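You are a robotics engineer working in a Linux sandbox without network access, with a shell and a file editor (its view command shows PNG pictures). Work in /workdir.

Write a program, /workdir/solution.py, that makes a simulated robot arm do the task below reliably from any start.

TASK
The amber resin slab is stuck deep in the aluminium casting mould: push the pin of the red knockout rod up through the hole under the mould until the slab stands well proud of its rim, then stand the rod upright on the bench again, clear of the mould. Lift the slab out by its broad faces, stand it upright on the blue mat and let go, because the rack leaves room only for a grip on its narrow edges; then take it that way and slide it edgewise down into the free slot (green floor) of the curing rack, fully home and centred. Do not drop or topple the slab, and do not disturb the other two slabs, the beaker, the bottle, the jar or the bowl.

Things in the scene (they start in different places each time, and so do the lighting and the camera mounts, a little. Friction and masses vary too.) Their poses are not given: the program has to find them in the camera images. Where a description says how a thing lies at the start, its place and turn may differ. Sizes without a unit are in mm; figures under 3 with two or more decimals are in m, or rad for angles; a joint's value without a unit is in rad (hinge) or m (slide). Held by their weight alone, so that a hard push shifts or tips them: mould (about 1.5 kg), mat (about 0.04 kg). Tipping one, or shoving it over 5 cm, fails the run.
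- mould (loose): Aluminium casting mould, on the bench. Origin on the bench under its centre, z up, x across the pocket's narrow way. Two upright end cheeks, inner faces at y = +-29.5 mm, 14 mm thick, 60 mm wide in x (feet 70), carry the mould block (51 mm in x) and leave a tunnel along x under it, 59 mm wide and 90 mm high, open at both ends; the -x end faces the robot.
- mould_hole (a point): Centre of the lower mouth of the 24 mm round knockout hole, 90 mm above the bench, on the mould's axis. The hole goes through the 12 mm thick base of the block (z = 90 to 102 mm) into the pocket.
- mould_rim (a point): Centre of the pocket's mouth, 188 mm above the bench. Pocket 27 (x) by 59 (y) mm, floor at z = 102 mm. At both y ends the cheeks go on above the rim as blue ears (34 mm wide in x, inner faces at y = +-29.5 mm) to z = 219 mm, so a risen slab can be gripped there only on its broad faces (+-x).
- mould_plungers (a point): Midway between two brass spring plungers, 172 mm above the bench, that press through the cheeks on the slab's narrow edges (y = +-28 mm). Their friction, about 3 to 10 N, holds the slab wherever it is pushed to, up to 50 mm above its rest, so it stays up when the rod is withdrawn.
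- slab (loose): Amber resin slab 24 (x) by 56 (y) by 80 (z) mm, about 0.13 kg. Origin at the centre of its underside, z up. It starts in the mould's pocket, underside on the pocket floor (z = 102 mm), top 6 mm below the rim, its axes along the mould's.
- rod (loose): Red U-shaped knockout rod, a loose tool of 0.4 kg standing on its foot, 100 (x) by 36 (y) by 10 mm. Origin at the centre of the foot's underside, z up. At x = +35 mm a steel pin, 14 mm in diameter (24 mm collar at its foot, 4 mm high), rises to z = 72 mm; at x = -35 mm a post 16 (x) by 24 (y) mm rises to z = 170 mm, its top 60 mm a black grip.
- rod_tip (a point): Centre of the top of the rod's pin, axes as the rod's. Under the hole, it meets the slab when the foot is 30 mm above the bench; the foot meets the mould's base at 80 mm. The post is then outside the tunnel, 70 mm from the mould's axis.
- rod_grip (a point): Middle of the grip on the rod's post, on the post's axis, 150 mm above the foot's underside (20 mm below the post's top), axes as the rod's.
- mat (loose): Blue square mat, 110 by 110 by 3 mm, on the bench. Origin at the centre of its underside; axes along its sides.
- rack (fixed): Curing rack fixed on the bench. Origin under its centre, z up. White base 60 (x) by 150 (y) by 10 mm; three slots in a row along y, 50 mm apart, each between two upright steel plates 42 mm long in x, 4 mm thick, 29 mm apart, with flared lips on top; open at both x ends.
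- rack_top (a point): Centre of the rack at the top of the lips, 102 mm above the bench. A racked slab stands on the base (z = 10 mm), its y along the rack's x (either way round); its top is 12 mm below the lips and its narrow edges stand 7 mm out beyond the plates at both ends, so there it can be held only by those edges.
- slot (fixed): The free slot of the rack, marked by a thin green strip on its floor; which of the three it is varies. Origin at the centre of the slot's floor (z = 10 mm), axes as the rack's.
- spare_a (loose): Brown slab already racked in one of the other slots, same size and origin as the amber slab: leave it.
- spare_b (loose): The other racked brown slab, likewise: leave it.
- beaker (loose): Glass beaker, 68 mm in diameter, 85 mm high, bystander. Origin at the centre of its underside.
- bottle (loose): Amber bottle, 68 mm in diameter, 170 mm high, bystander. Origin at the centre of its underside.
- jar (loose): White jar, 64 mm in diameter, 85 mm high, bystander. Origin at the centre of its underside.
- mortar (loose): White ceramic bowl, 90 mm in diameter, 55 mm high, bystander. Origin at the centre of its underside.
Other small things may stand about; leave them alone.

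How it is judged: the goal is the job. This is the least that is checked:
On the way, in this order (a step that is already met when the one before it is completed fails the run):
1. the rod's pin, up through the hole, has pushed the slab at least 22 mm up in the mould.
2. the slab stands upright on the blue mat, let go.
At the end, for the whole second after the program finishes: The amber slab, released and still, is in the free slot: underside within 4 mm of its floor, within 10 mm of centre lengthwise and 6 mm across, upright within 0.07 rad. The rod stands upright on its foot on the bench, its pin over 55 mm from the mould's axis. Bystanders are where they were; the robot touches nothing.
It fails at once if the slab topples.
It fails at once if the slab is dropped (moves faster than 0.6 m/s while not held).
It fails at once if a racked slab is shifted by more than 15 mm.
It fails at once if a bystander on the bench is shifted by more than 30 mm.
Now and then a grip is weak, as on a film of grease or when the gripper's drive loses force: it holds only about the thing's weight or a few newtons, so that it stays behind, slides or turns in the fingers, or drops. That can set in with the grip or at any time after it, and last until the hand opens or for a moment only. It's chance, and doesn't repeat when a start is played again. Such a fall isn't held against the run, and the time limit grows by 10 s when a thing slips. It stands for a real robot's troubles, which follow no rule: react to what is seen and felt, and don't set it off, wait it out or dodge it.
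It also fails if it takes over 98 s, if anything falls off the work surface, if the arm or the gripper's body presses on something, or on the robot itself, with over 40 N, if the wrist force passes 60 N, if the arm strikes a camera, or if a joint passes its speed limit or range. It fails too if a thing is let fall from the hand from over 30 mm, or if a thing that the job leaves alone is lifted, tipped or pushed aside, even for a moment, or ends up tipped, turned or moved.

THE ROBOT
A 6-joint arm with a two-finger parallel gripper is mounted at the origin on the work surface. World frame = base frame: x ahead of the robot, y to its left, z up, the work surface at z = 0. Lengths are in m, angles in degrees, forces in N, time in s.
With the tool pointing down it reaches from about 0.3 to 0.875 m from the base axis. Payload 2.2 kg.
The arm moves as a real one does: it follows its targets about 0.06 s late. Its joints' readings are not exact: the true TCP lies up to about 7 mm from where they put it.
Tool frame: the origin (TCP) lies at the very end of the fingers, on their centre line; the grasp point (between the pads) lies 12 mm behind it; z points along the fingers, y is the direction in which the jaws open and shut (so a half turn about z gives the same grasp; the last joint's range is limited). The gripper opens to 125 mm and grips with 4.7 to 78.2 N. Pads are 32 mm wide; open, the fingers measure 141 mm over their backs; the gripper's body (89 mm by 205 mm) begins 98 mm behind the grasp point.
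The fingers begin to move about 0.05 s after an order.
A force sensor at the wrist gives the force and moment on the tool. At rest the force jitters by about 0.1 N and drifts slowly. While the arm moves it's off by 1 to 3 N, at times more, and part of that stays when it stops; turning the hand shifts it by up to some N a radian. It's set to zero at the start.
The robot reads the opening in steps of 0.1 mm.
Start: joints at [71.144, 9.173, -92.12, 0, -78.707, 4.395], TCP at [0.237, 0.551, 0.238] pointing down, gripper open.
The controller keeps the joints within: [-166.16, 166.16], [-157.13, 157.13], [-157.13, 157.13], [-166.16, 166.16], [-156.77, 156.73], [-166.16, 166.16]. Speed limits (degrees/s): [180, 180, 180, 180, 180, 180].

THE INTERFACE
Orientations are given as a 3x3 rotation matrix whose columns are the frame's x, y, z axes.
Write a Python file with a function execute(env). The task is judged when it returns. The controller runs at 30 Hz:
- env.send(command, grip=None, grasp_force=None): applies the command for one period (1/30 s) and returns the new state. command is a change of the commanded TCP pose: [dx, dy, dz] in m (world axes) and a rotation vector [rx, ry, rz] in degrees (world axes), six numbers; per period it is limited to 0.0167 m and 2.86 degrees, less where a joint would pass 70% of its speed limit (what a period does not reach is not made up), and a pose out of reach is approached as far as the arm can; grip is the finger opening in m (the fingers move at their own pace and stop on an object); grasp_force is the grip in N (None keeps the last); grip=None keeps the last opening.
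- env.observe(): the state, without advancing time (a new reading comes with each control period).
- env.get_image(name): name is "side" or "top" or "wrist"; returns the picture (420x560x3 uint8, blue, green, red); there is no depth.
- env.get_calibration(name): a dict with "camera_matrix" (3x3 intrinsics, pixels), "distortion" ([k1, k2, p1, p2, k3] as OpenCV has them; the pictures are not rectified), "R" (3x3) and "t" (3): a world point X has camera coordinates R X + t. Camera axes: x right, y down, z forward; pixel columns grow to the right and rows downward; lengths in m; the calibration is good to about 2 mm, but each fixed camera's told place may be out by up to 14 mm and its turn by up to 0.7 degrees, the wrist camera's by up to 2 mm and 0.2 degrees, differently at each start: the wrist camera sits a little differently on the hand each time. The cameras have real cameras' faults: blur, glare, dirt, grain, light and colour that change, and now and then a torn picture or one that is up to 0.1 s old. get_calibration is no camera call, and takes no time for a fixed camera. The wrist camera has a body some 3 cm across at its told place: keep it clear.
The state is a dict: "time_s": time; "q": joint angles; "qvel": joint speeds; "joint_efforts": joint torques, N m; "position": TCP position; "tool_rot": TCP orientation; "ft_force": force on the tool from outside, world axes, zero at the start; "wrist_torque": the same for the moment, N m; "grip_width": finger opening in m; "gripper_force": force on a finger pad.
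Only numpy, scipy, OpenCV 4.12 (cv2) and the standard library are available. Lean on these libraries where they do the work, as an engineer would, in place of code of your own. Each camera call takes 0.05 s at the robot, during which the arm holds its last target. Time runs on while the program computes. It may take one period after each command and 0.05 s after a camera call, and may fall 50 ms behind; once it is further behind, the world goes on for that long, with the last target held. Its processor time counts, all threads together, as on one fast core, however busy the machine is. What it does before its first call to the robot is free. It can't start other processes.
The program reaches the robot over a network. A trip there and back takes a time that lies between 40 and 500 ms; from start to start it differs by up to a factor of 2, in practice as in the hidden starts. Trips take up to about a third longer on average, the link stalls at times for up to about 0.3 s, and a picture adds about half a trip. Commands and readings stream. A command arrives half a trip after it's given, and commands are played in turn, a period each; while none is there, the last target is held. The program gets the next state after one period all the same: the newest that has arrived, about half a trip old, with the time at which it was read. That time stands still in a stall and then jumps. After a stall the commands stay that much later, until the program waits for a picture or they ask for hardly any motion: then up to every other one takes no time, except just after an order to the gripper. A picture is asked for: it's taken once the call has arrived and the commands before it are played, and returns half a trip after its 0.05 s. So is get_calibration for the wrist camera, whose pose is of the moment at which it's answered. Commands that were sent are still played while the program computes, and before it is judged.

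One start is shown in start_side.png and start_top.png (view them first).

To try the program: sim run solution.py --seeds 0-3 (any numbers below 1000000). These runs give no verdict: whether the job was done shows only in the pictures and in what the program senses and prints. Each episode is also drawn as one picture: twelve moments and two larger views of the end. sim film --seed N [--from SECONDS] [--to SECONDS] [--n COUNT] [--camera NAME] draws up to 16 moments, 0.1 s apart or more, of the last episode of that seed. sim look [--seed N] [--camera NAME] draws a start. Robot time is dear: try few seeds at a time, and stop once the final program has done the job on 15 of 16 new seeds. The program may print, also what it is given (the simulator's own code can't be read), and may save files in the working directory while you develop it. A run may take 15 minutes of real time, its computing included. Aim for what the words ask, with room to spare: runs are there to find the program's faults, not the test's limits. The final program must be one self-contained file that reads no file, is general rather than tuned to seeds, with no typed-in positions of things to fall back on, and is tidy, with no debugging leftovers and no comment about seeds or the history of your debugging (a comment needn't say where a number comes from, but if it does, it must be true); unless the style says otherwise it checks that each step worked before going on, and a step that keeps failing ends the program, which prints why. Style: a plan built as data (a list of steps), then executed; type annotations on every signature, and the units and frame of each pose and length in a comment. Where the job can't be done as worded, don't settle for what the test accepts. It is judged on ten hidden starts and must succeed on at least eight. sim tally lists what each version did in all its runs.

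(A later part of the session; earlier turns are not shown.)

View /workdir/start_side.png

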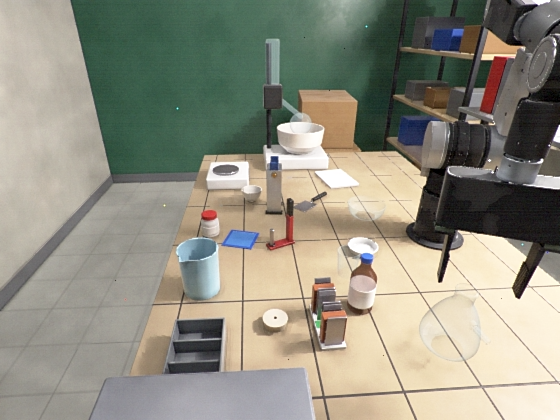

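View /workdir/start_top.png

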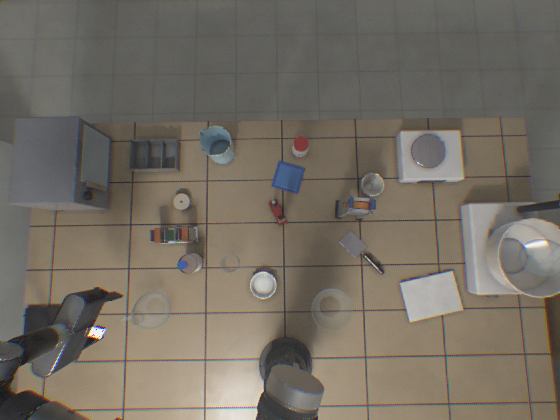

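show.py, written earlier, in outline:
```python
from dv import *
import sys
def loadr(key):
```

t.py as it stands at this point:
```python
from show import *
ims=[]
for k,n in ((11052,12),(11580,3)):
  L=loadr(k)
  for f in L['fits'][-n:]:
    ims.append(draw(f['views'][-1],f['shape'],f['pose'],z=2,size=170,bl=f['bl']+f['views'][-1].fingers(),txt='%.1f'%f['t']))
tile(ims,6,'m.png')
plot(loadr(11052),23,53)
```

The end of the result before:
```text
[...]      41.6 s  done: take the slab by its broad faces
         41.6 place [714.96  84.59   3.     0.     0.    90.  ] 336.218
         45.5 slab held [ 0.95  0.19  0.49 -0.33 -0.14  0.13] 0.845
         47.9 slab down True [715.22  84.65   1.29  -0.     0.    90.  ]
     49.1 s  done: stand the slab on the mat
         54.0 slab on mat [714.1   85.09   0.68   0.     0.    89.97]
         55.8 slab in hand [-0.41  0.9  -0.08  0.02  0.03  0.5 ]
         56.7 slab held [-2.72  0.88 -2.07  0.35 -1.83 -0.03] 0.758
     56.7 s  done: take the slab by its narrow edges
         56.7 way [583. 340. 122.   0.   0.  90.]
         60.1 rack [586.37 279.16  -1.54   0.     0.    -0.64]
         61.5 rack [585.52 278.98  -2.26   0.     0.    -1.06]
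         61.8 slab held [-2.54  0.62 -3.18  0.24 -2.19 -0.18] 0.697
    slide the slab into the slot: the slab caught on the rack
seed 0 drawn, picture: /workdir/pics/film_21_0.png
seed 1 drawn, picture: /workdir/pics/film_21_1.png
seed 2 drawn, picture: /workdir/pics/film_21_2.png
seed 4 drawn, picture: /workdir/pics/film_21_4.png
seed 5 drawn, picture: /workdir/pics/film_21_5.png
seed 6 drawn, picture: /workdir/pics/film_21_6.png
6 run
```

```bash
cd /workdir; cat > t.py <<'E'
from show import *
ims=[];P=[]
for k,t0 in ((11580,55),(-3940,57),(-10355,54),(40705,53)):
  L=loadr(k)
  fs=[f for f in L['fits'] if f['t']>t0 and len(f['shape'].solids)==1][:4]
  row=[draw(f['views'][-1],f['shape'],f['pose'],z=2.5,size=160,bl=f['bl']+f['views'][-1].fingers(),txt='%.1f'%f['t']) for f in fs]
  ims+=row+[row[0]*0]*(4-len(row))
  plot(L,t0,t0+14); im=cv2.imread('f.png');P.append(np.vstack([im[:220],im[440:660],im[880:]]))
tile(ims,4,'m.png');cv2.imwrite('f.png',np.vstack(P[:3]))
E
python3 t.py; sim film --seed 0 --from 57.5 --to 60.3 --n 16 --camera wrist
```

View /workdir/m.png

View /workdir/f.png

View /workdir/pics/part_4_0.png

```text
picture: /workdir/pics/part_4_0.png
```

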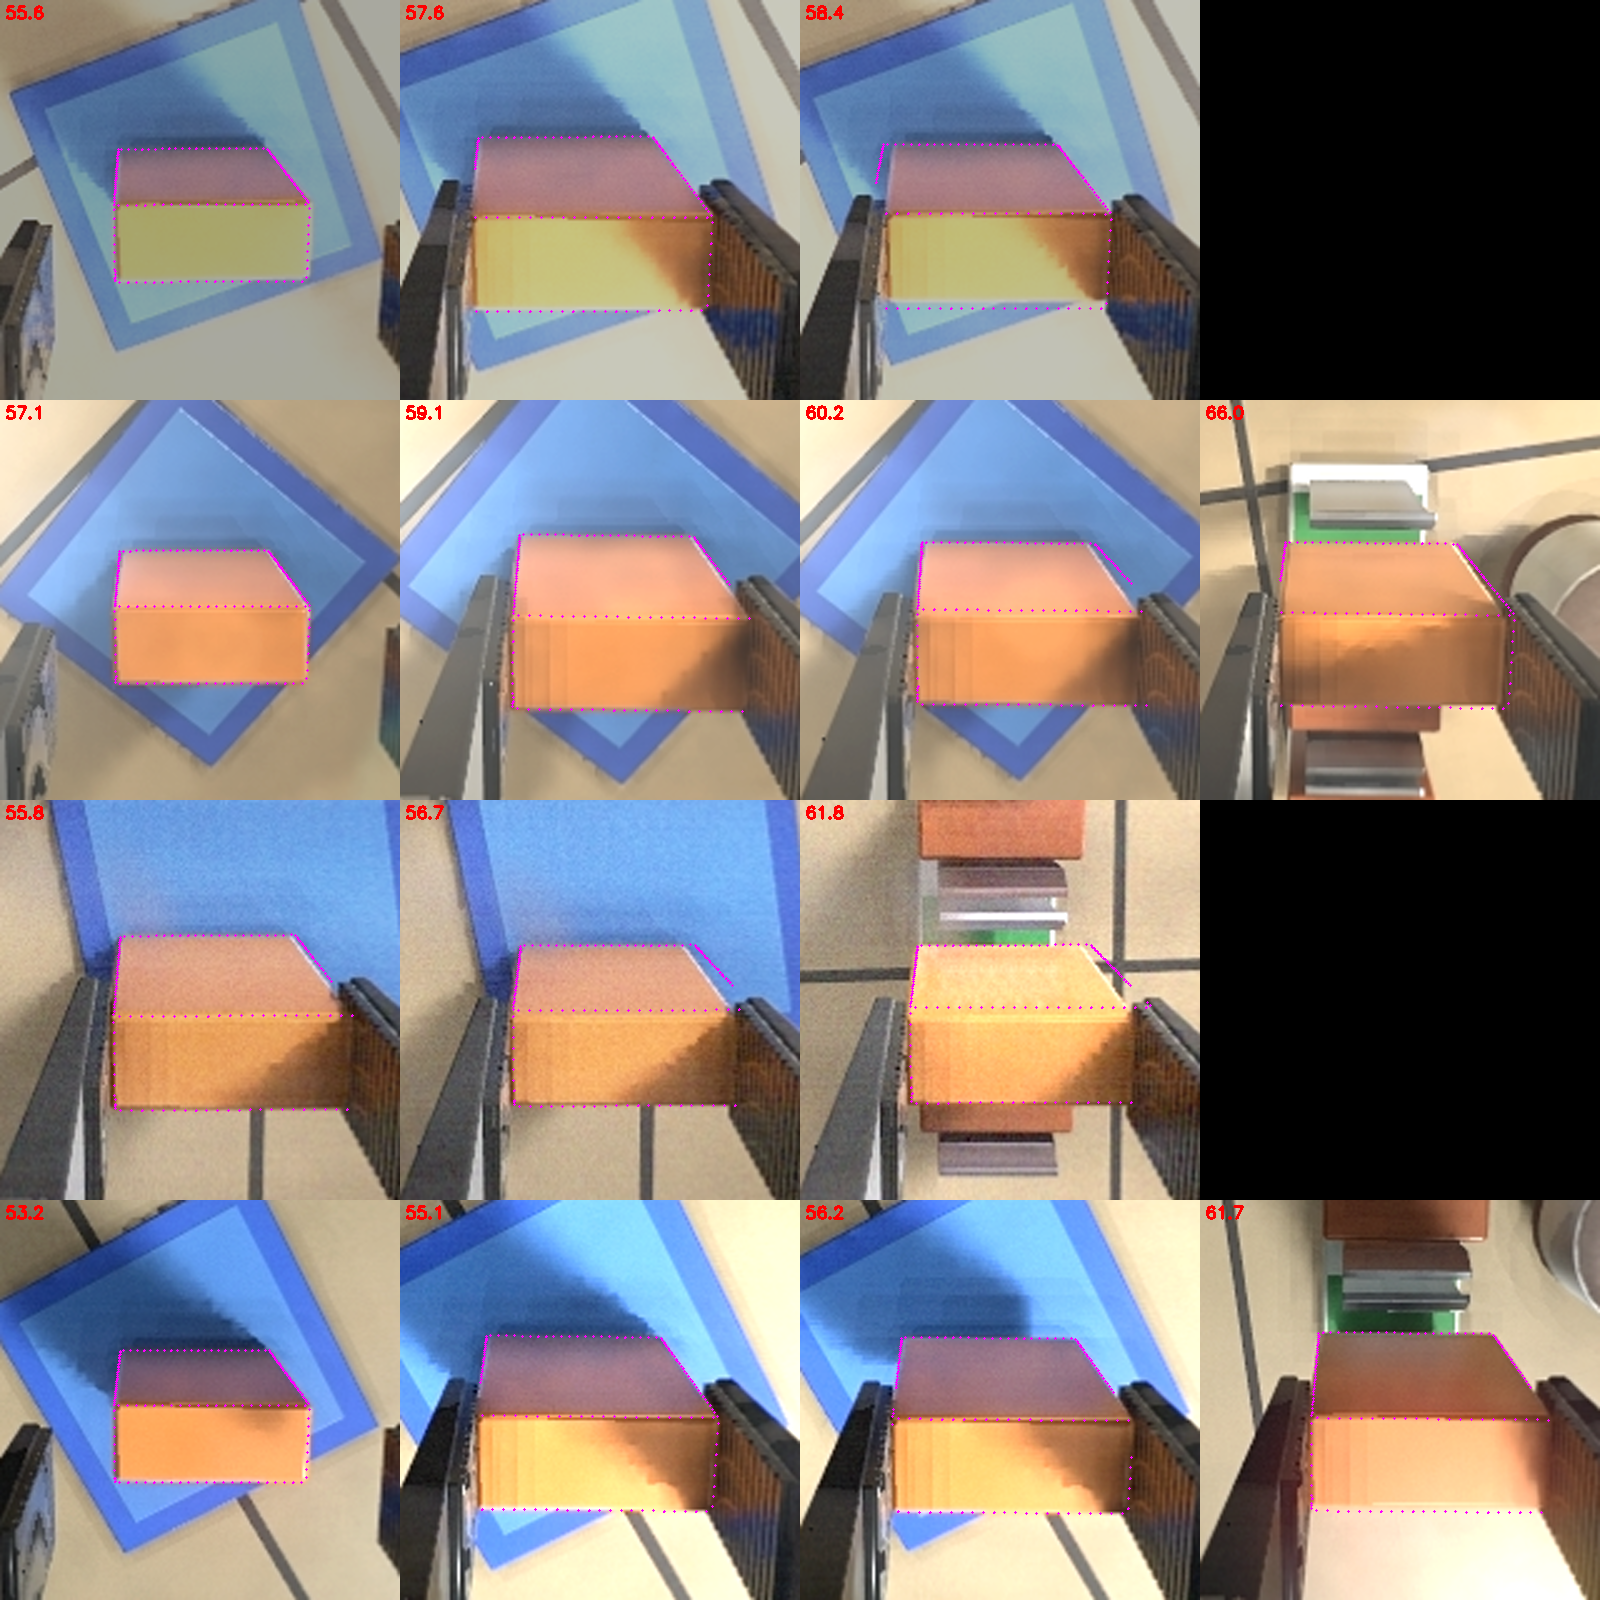

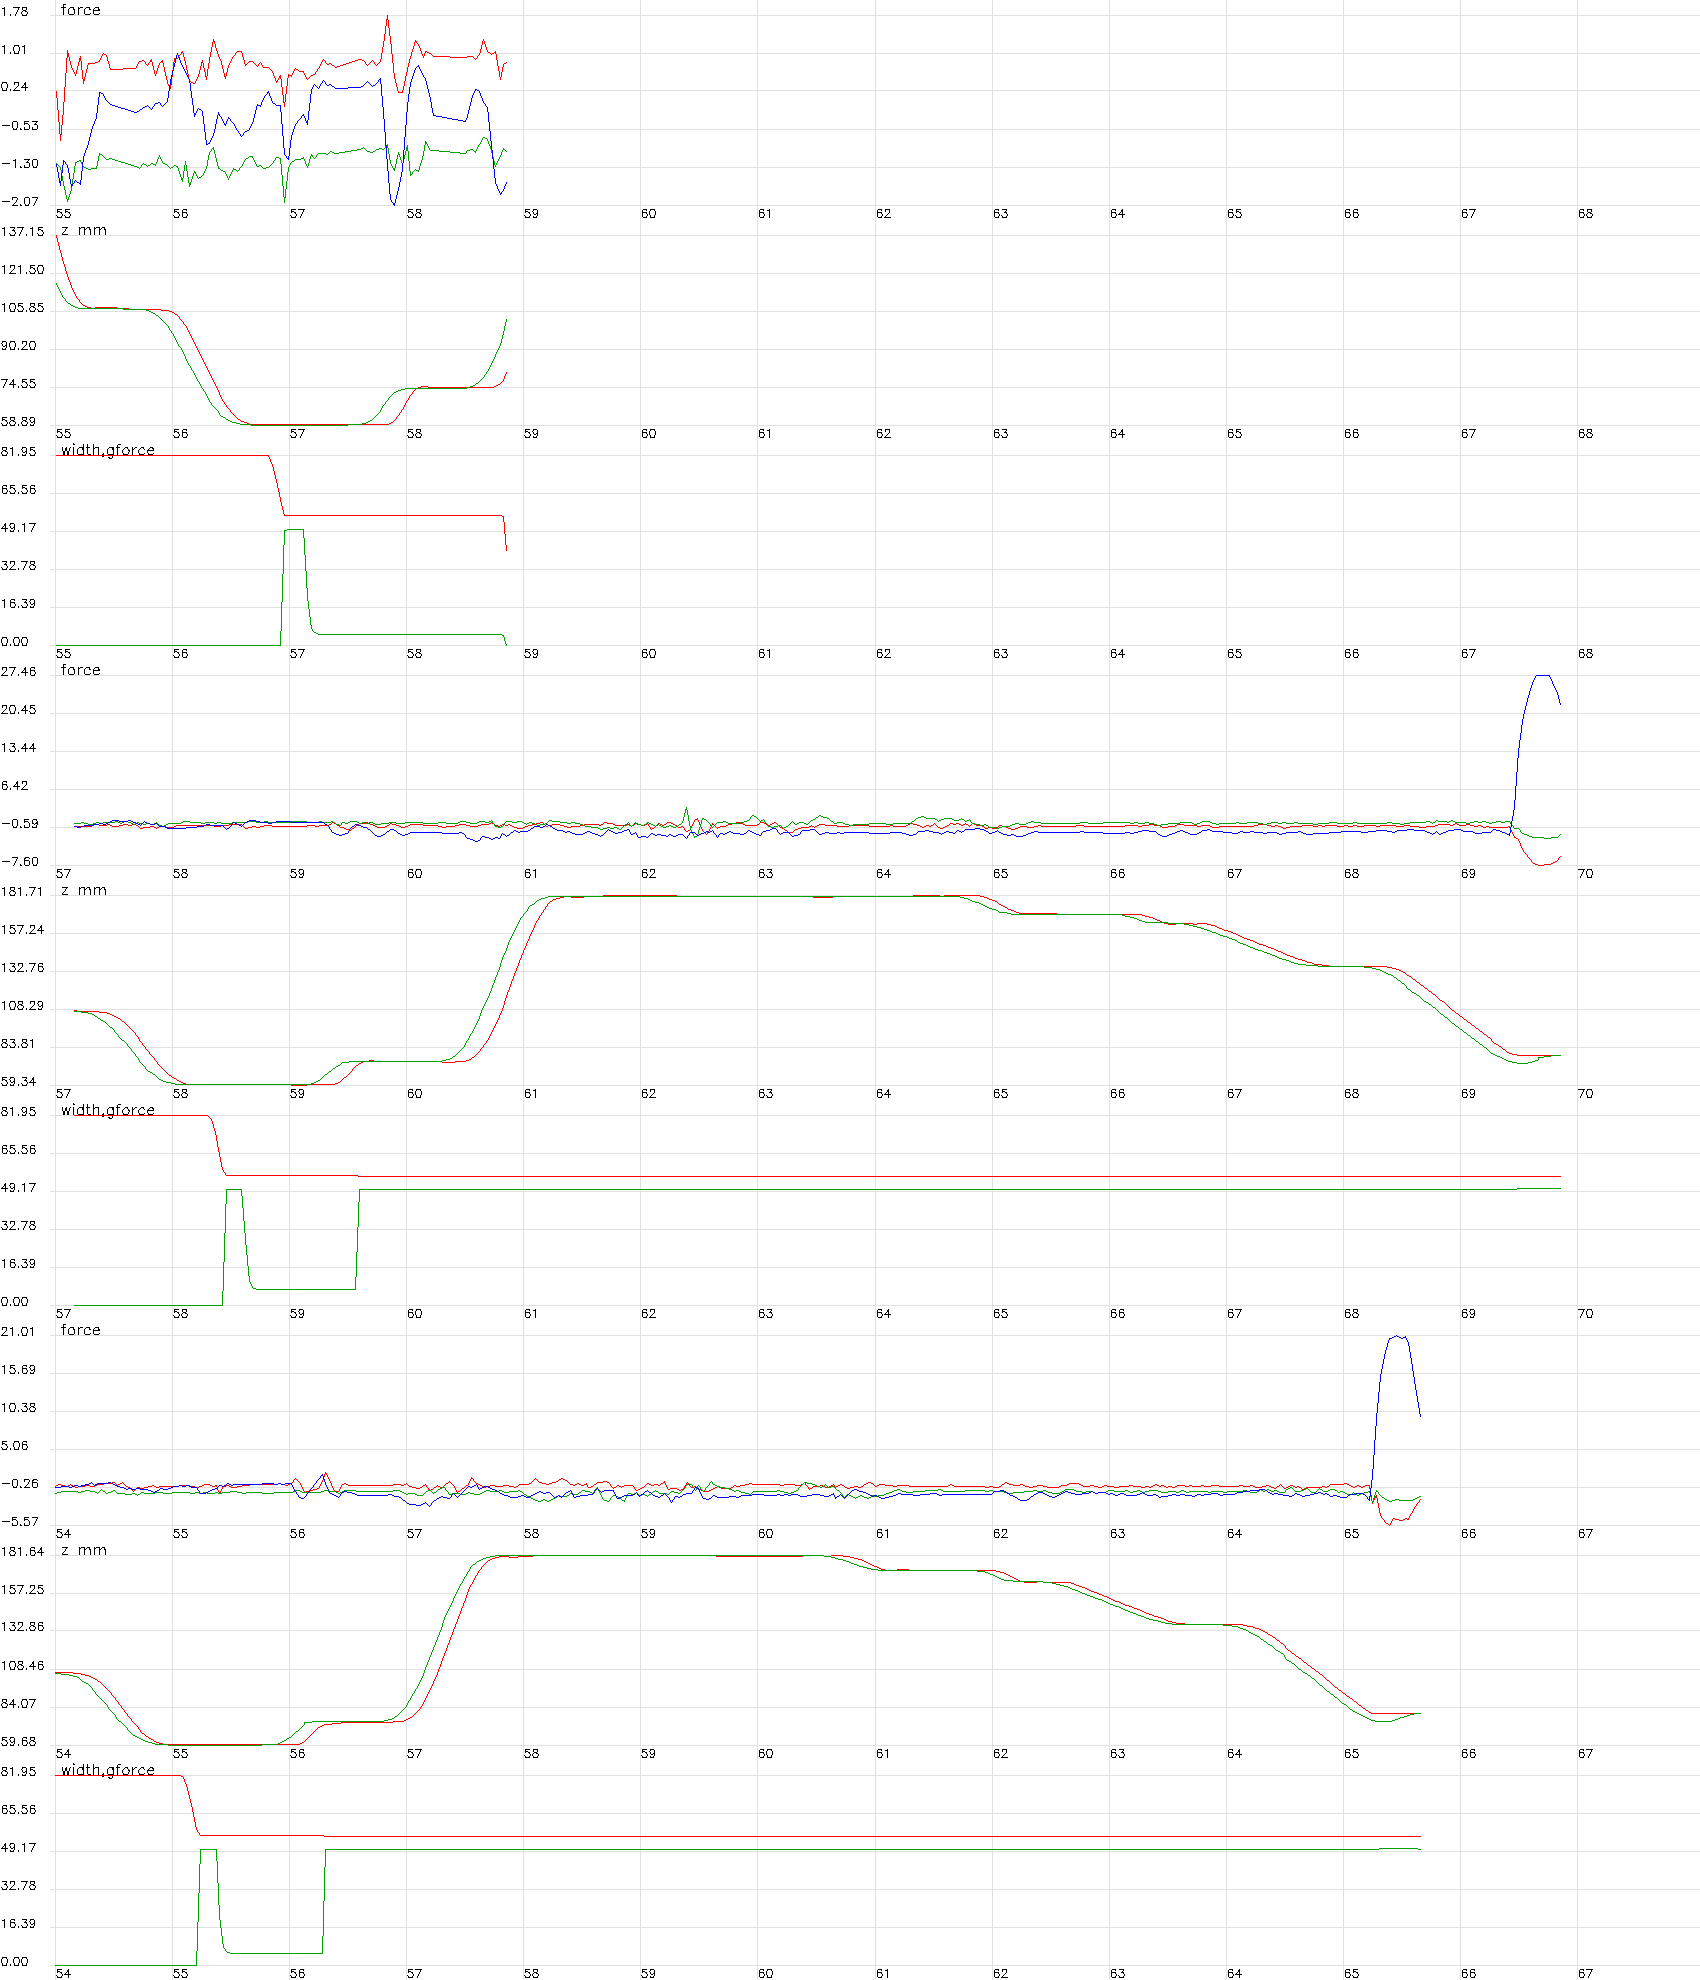

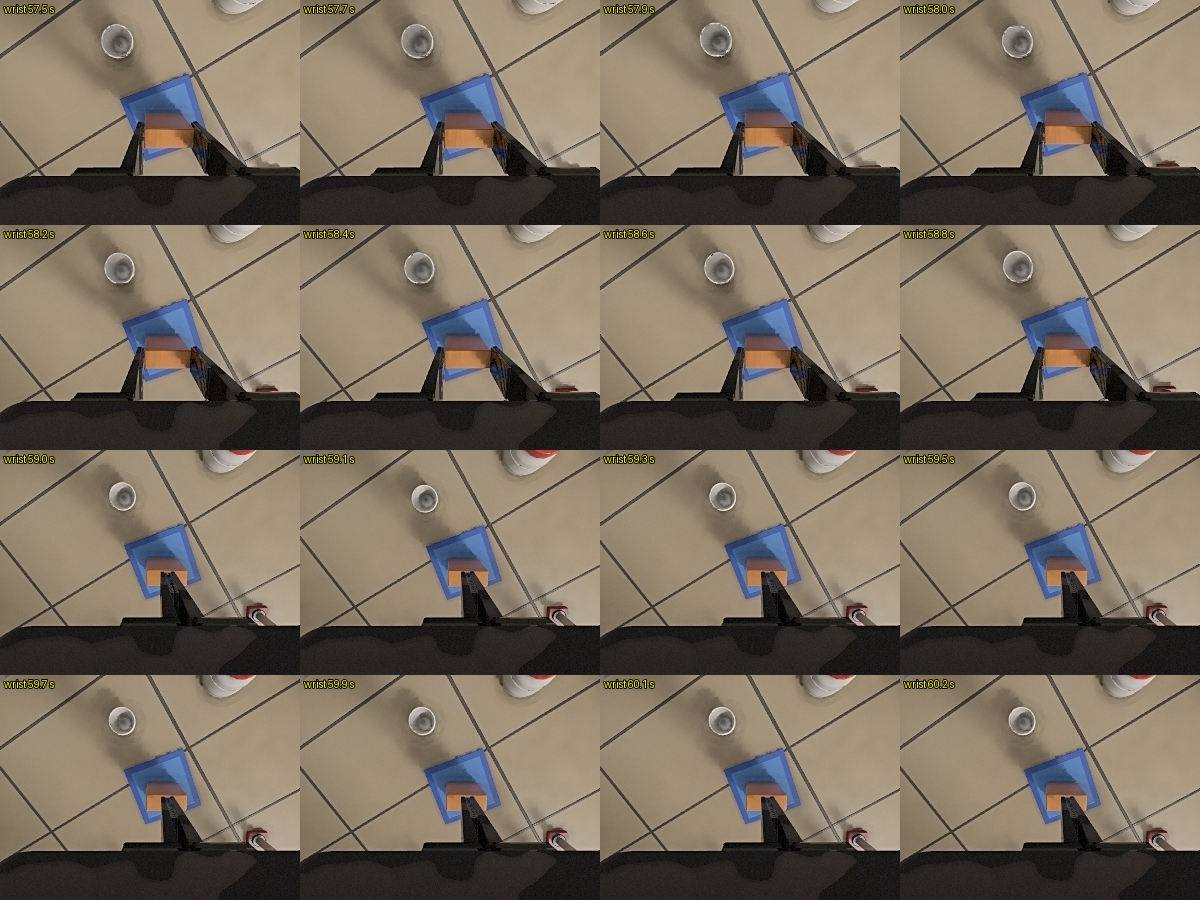

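```bash
cd /workdir; cat > exp.py <<'E'

def _creep(job):
    arm=job.arm
    arm.settle(); f0=arm.force(6)
    arm.feel(pin_at(job, 0.0, 0.097, 0.0), 0.02, 6.0)
    def at(dx,dy,r): return job.tool_for(job.mould @ shift(dx*MM,dy*MM,SLAB_REST+r*MM) @ inverse(ROD_TIP))
    for top,a,b in ((42,(0,0),(-3.5,0)),(42,(0,0),(3.5,0)),(42,(0,0),(0,3.5)),(42,(0,0),(0,-3.5)),(34,(0,0),(-3.5,0)),(34,(0,0),(3.5,0)),(42,(3.5,0),(-3.5,0)),(42,(-3.5,0),(3.5,0)),(42,(-3.5,0),(-3.5,0)),(42,(3.5,0),(3.5,0)),(42,(0,3.5),(0,3.5)),(42,(0,0),(0,0))):
        arm.move(at(*a,top-17),speed=0.05)
        arm.move(at(*a,top-4),speed=0.04)
        arm.move(at(*b,top),speed=0.012);arm.wait(0.2);f=arm.force(3)-f0
        arm.move(at(*b,top-1.5),at(*b,top-17),speed=0.05)
        print('trial',top,a,b,f)
        v1=arm.look();arm.wait(0.4);v2=arm.look()
        g=job.mould@shift(z=SLAB_REST)
        for v in (v1,v2):
            fit=max((_fs([v],SLAB,g@shift(z=(top-r)*MM),(2.5,1,5,0,0,3),MOULD.placed(job.mould)) for r in (0,8)),key=lambda f:f.support); note('rise',inverse(g)@fit.pose,fit.support)
    raise StepFailed('end')
PLAN[4]=Step('creep',_creep)
E
cat a_vision.py b_arm.py c_job.py z_dev.py exp.py > dev2.py; sim run dev2.py --seeds 3
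```

```text
seed 3: ran (71.26 s, 0.75 s of it while the program computed)
  peaks (forces smoothed over 0.04 s; joint_speed as a share of its limit): {'wrist_N': 8.81, 'joint_speed': 0.43}
  printed:
    KEY 11052
      6.1 s  done: survey the bench
     10.2 s  done: measure the mould
         16.0 rod in hand [ 0.13  0.13  0.06 -0.04 -0.    0.37]
         17.4 rod held [ 0.11 -0.18 -0.59  0.17  0.18  0.  ] 0.922
     17.4 s  done: take the rod
         17.4 way [438.76 -72.7   32.     0.     0.     8.45] [ 442.96 -138.71   32.      0.      0.      3.57]
         21.1 rod held [ 0.28 -0.34 -0.08  0.13  0.17  0.01] 0.922
     22.5 s  done: bring the pin under the hole
    trial 42 (0, 0) (-3.5, 0) [ 0.46  0.22 -1.98]
         28.1 rise [ 1.26  0.09 43.25  0.    0.   -0.17] 0.823
         28.1 rise [ 0.65 -0.26 39.97  0.    0.   -0.46] 0.776
    trial 42 (0, 0) (3.5, 0) [-0.31 -0.05 -2.98]
         31.9 rise [ 2.46 -0.13 37.92  0.    0.    1.12] 0.841
         31.9 rise [ 1.65 -0.49 32.97  0.    0.    0.37] 0.918
    trial 42 (0, 0) (0, 3.5) [ 0.08 -0.38 -2.86]
         35.7 rise [ 1.6  -0.06 44.12  0.    0.   -0.47] 0.875
         35.7 rise [ 1.62 -0.06 42.76  0.    0.   -0.48] 0.861
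    trial 42 (0, 0) (0, -3.5) [ 0.12  0.66 -2.87]
         39.4 rise [-2.99  0.29 40.62  0.    0.   -0.82] 0.965
         39.4 rise [-2.72  0.25 41.28  0.    0.    0.49] 0.907
    trial 34 (0, 0) (-3.5, 0) [ 0.27 -0.09  0.  ]
         43.3 rise [-2.58  0.65 39.48  0.    0.   -0.96] 0.983
         43.3 rise [-2.64  0.66 39.42  0.    0.   -1.01] 0.949
    trial 34 (0, 0) (3.5, 0) [ 0.06  0.05 -0.15]
         47.1 rise [-2.6   0.6  38.73  0.    0.   -1.02] 0.946
         47.1 rise [-2.64  0.62 38.84  0.    0.   -1.02] 0.964
    trial 42 (3.5, 0) (-3.5, 0) [ 0.88  0.23 -2.89]
         51.2 rise [-3.19  0.11 39.66  0.    0.    0.08] 0.75
         51.2 rise [-3.24  0.13 39.58  0.    0.    0.13] 0.794
    trial 42 (-3.5, 0) (3.5, 0) [-0.38 -0.09 -2.96]
         55.1 rise [ 2.45 -0.14 37.88  0.    0.    0.8 ] 0.841
         55.1 rise [ 1.6  -0.49 33.23  0.    0.    0.37] 0.918
    trial 42 (-3.5, 0) (-3.5, 0) [ 0.01  0.31 -2.62]
         58.8 rise [ 2.39 -0.02 39.83  0.    0.    0.69] 0.871
         58.8 rise [ 1.26  0.05 42.75  0.    0.   -0.24] 0.873
    trial 42 (3.5, 0) (3.5, 0) [ 0.09  0.17 -2.77]
         62.5 rise [-3.5   0.04 38.16  0.    0.   -0.97] 0.862
         62.5 rise [-2.22 -0.1  31.22  0.    0.    0.17] 0.81
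    trial 42 (0, 3.5) (0, 3.5) [-0.07  0.41 -2.61]
         66.2 rise [ 1.57 -0.33 40.74  0.    0.   -0.06] 0.957
         66.2 rise [ 1.28 -0.05 34.61  0.    0.   -0.13] 0.91
    trial 42 (0, 0) (0, 0) [-0.07  0.31 -2.63]
         69.8 rise [-2.89  0.23 35.28  0.    0.   -1.1 ] 0.877
         69.8 rise [-2.61 -0.08 31.67  0.    0.    0.31] 0.763
    creep: end
seed 3 drawn, picture: /workdir/pics/film_22_3.png
1 run
```

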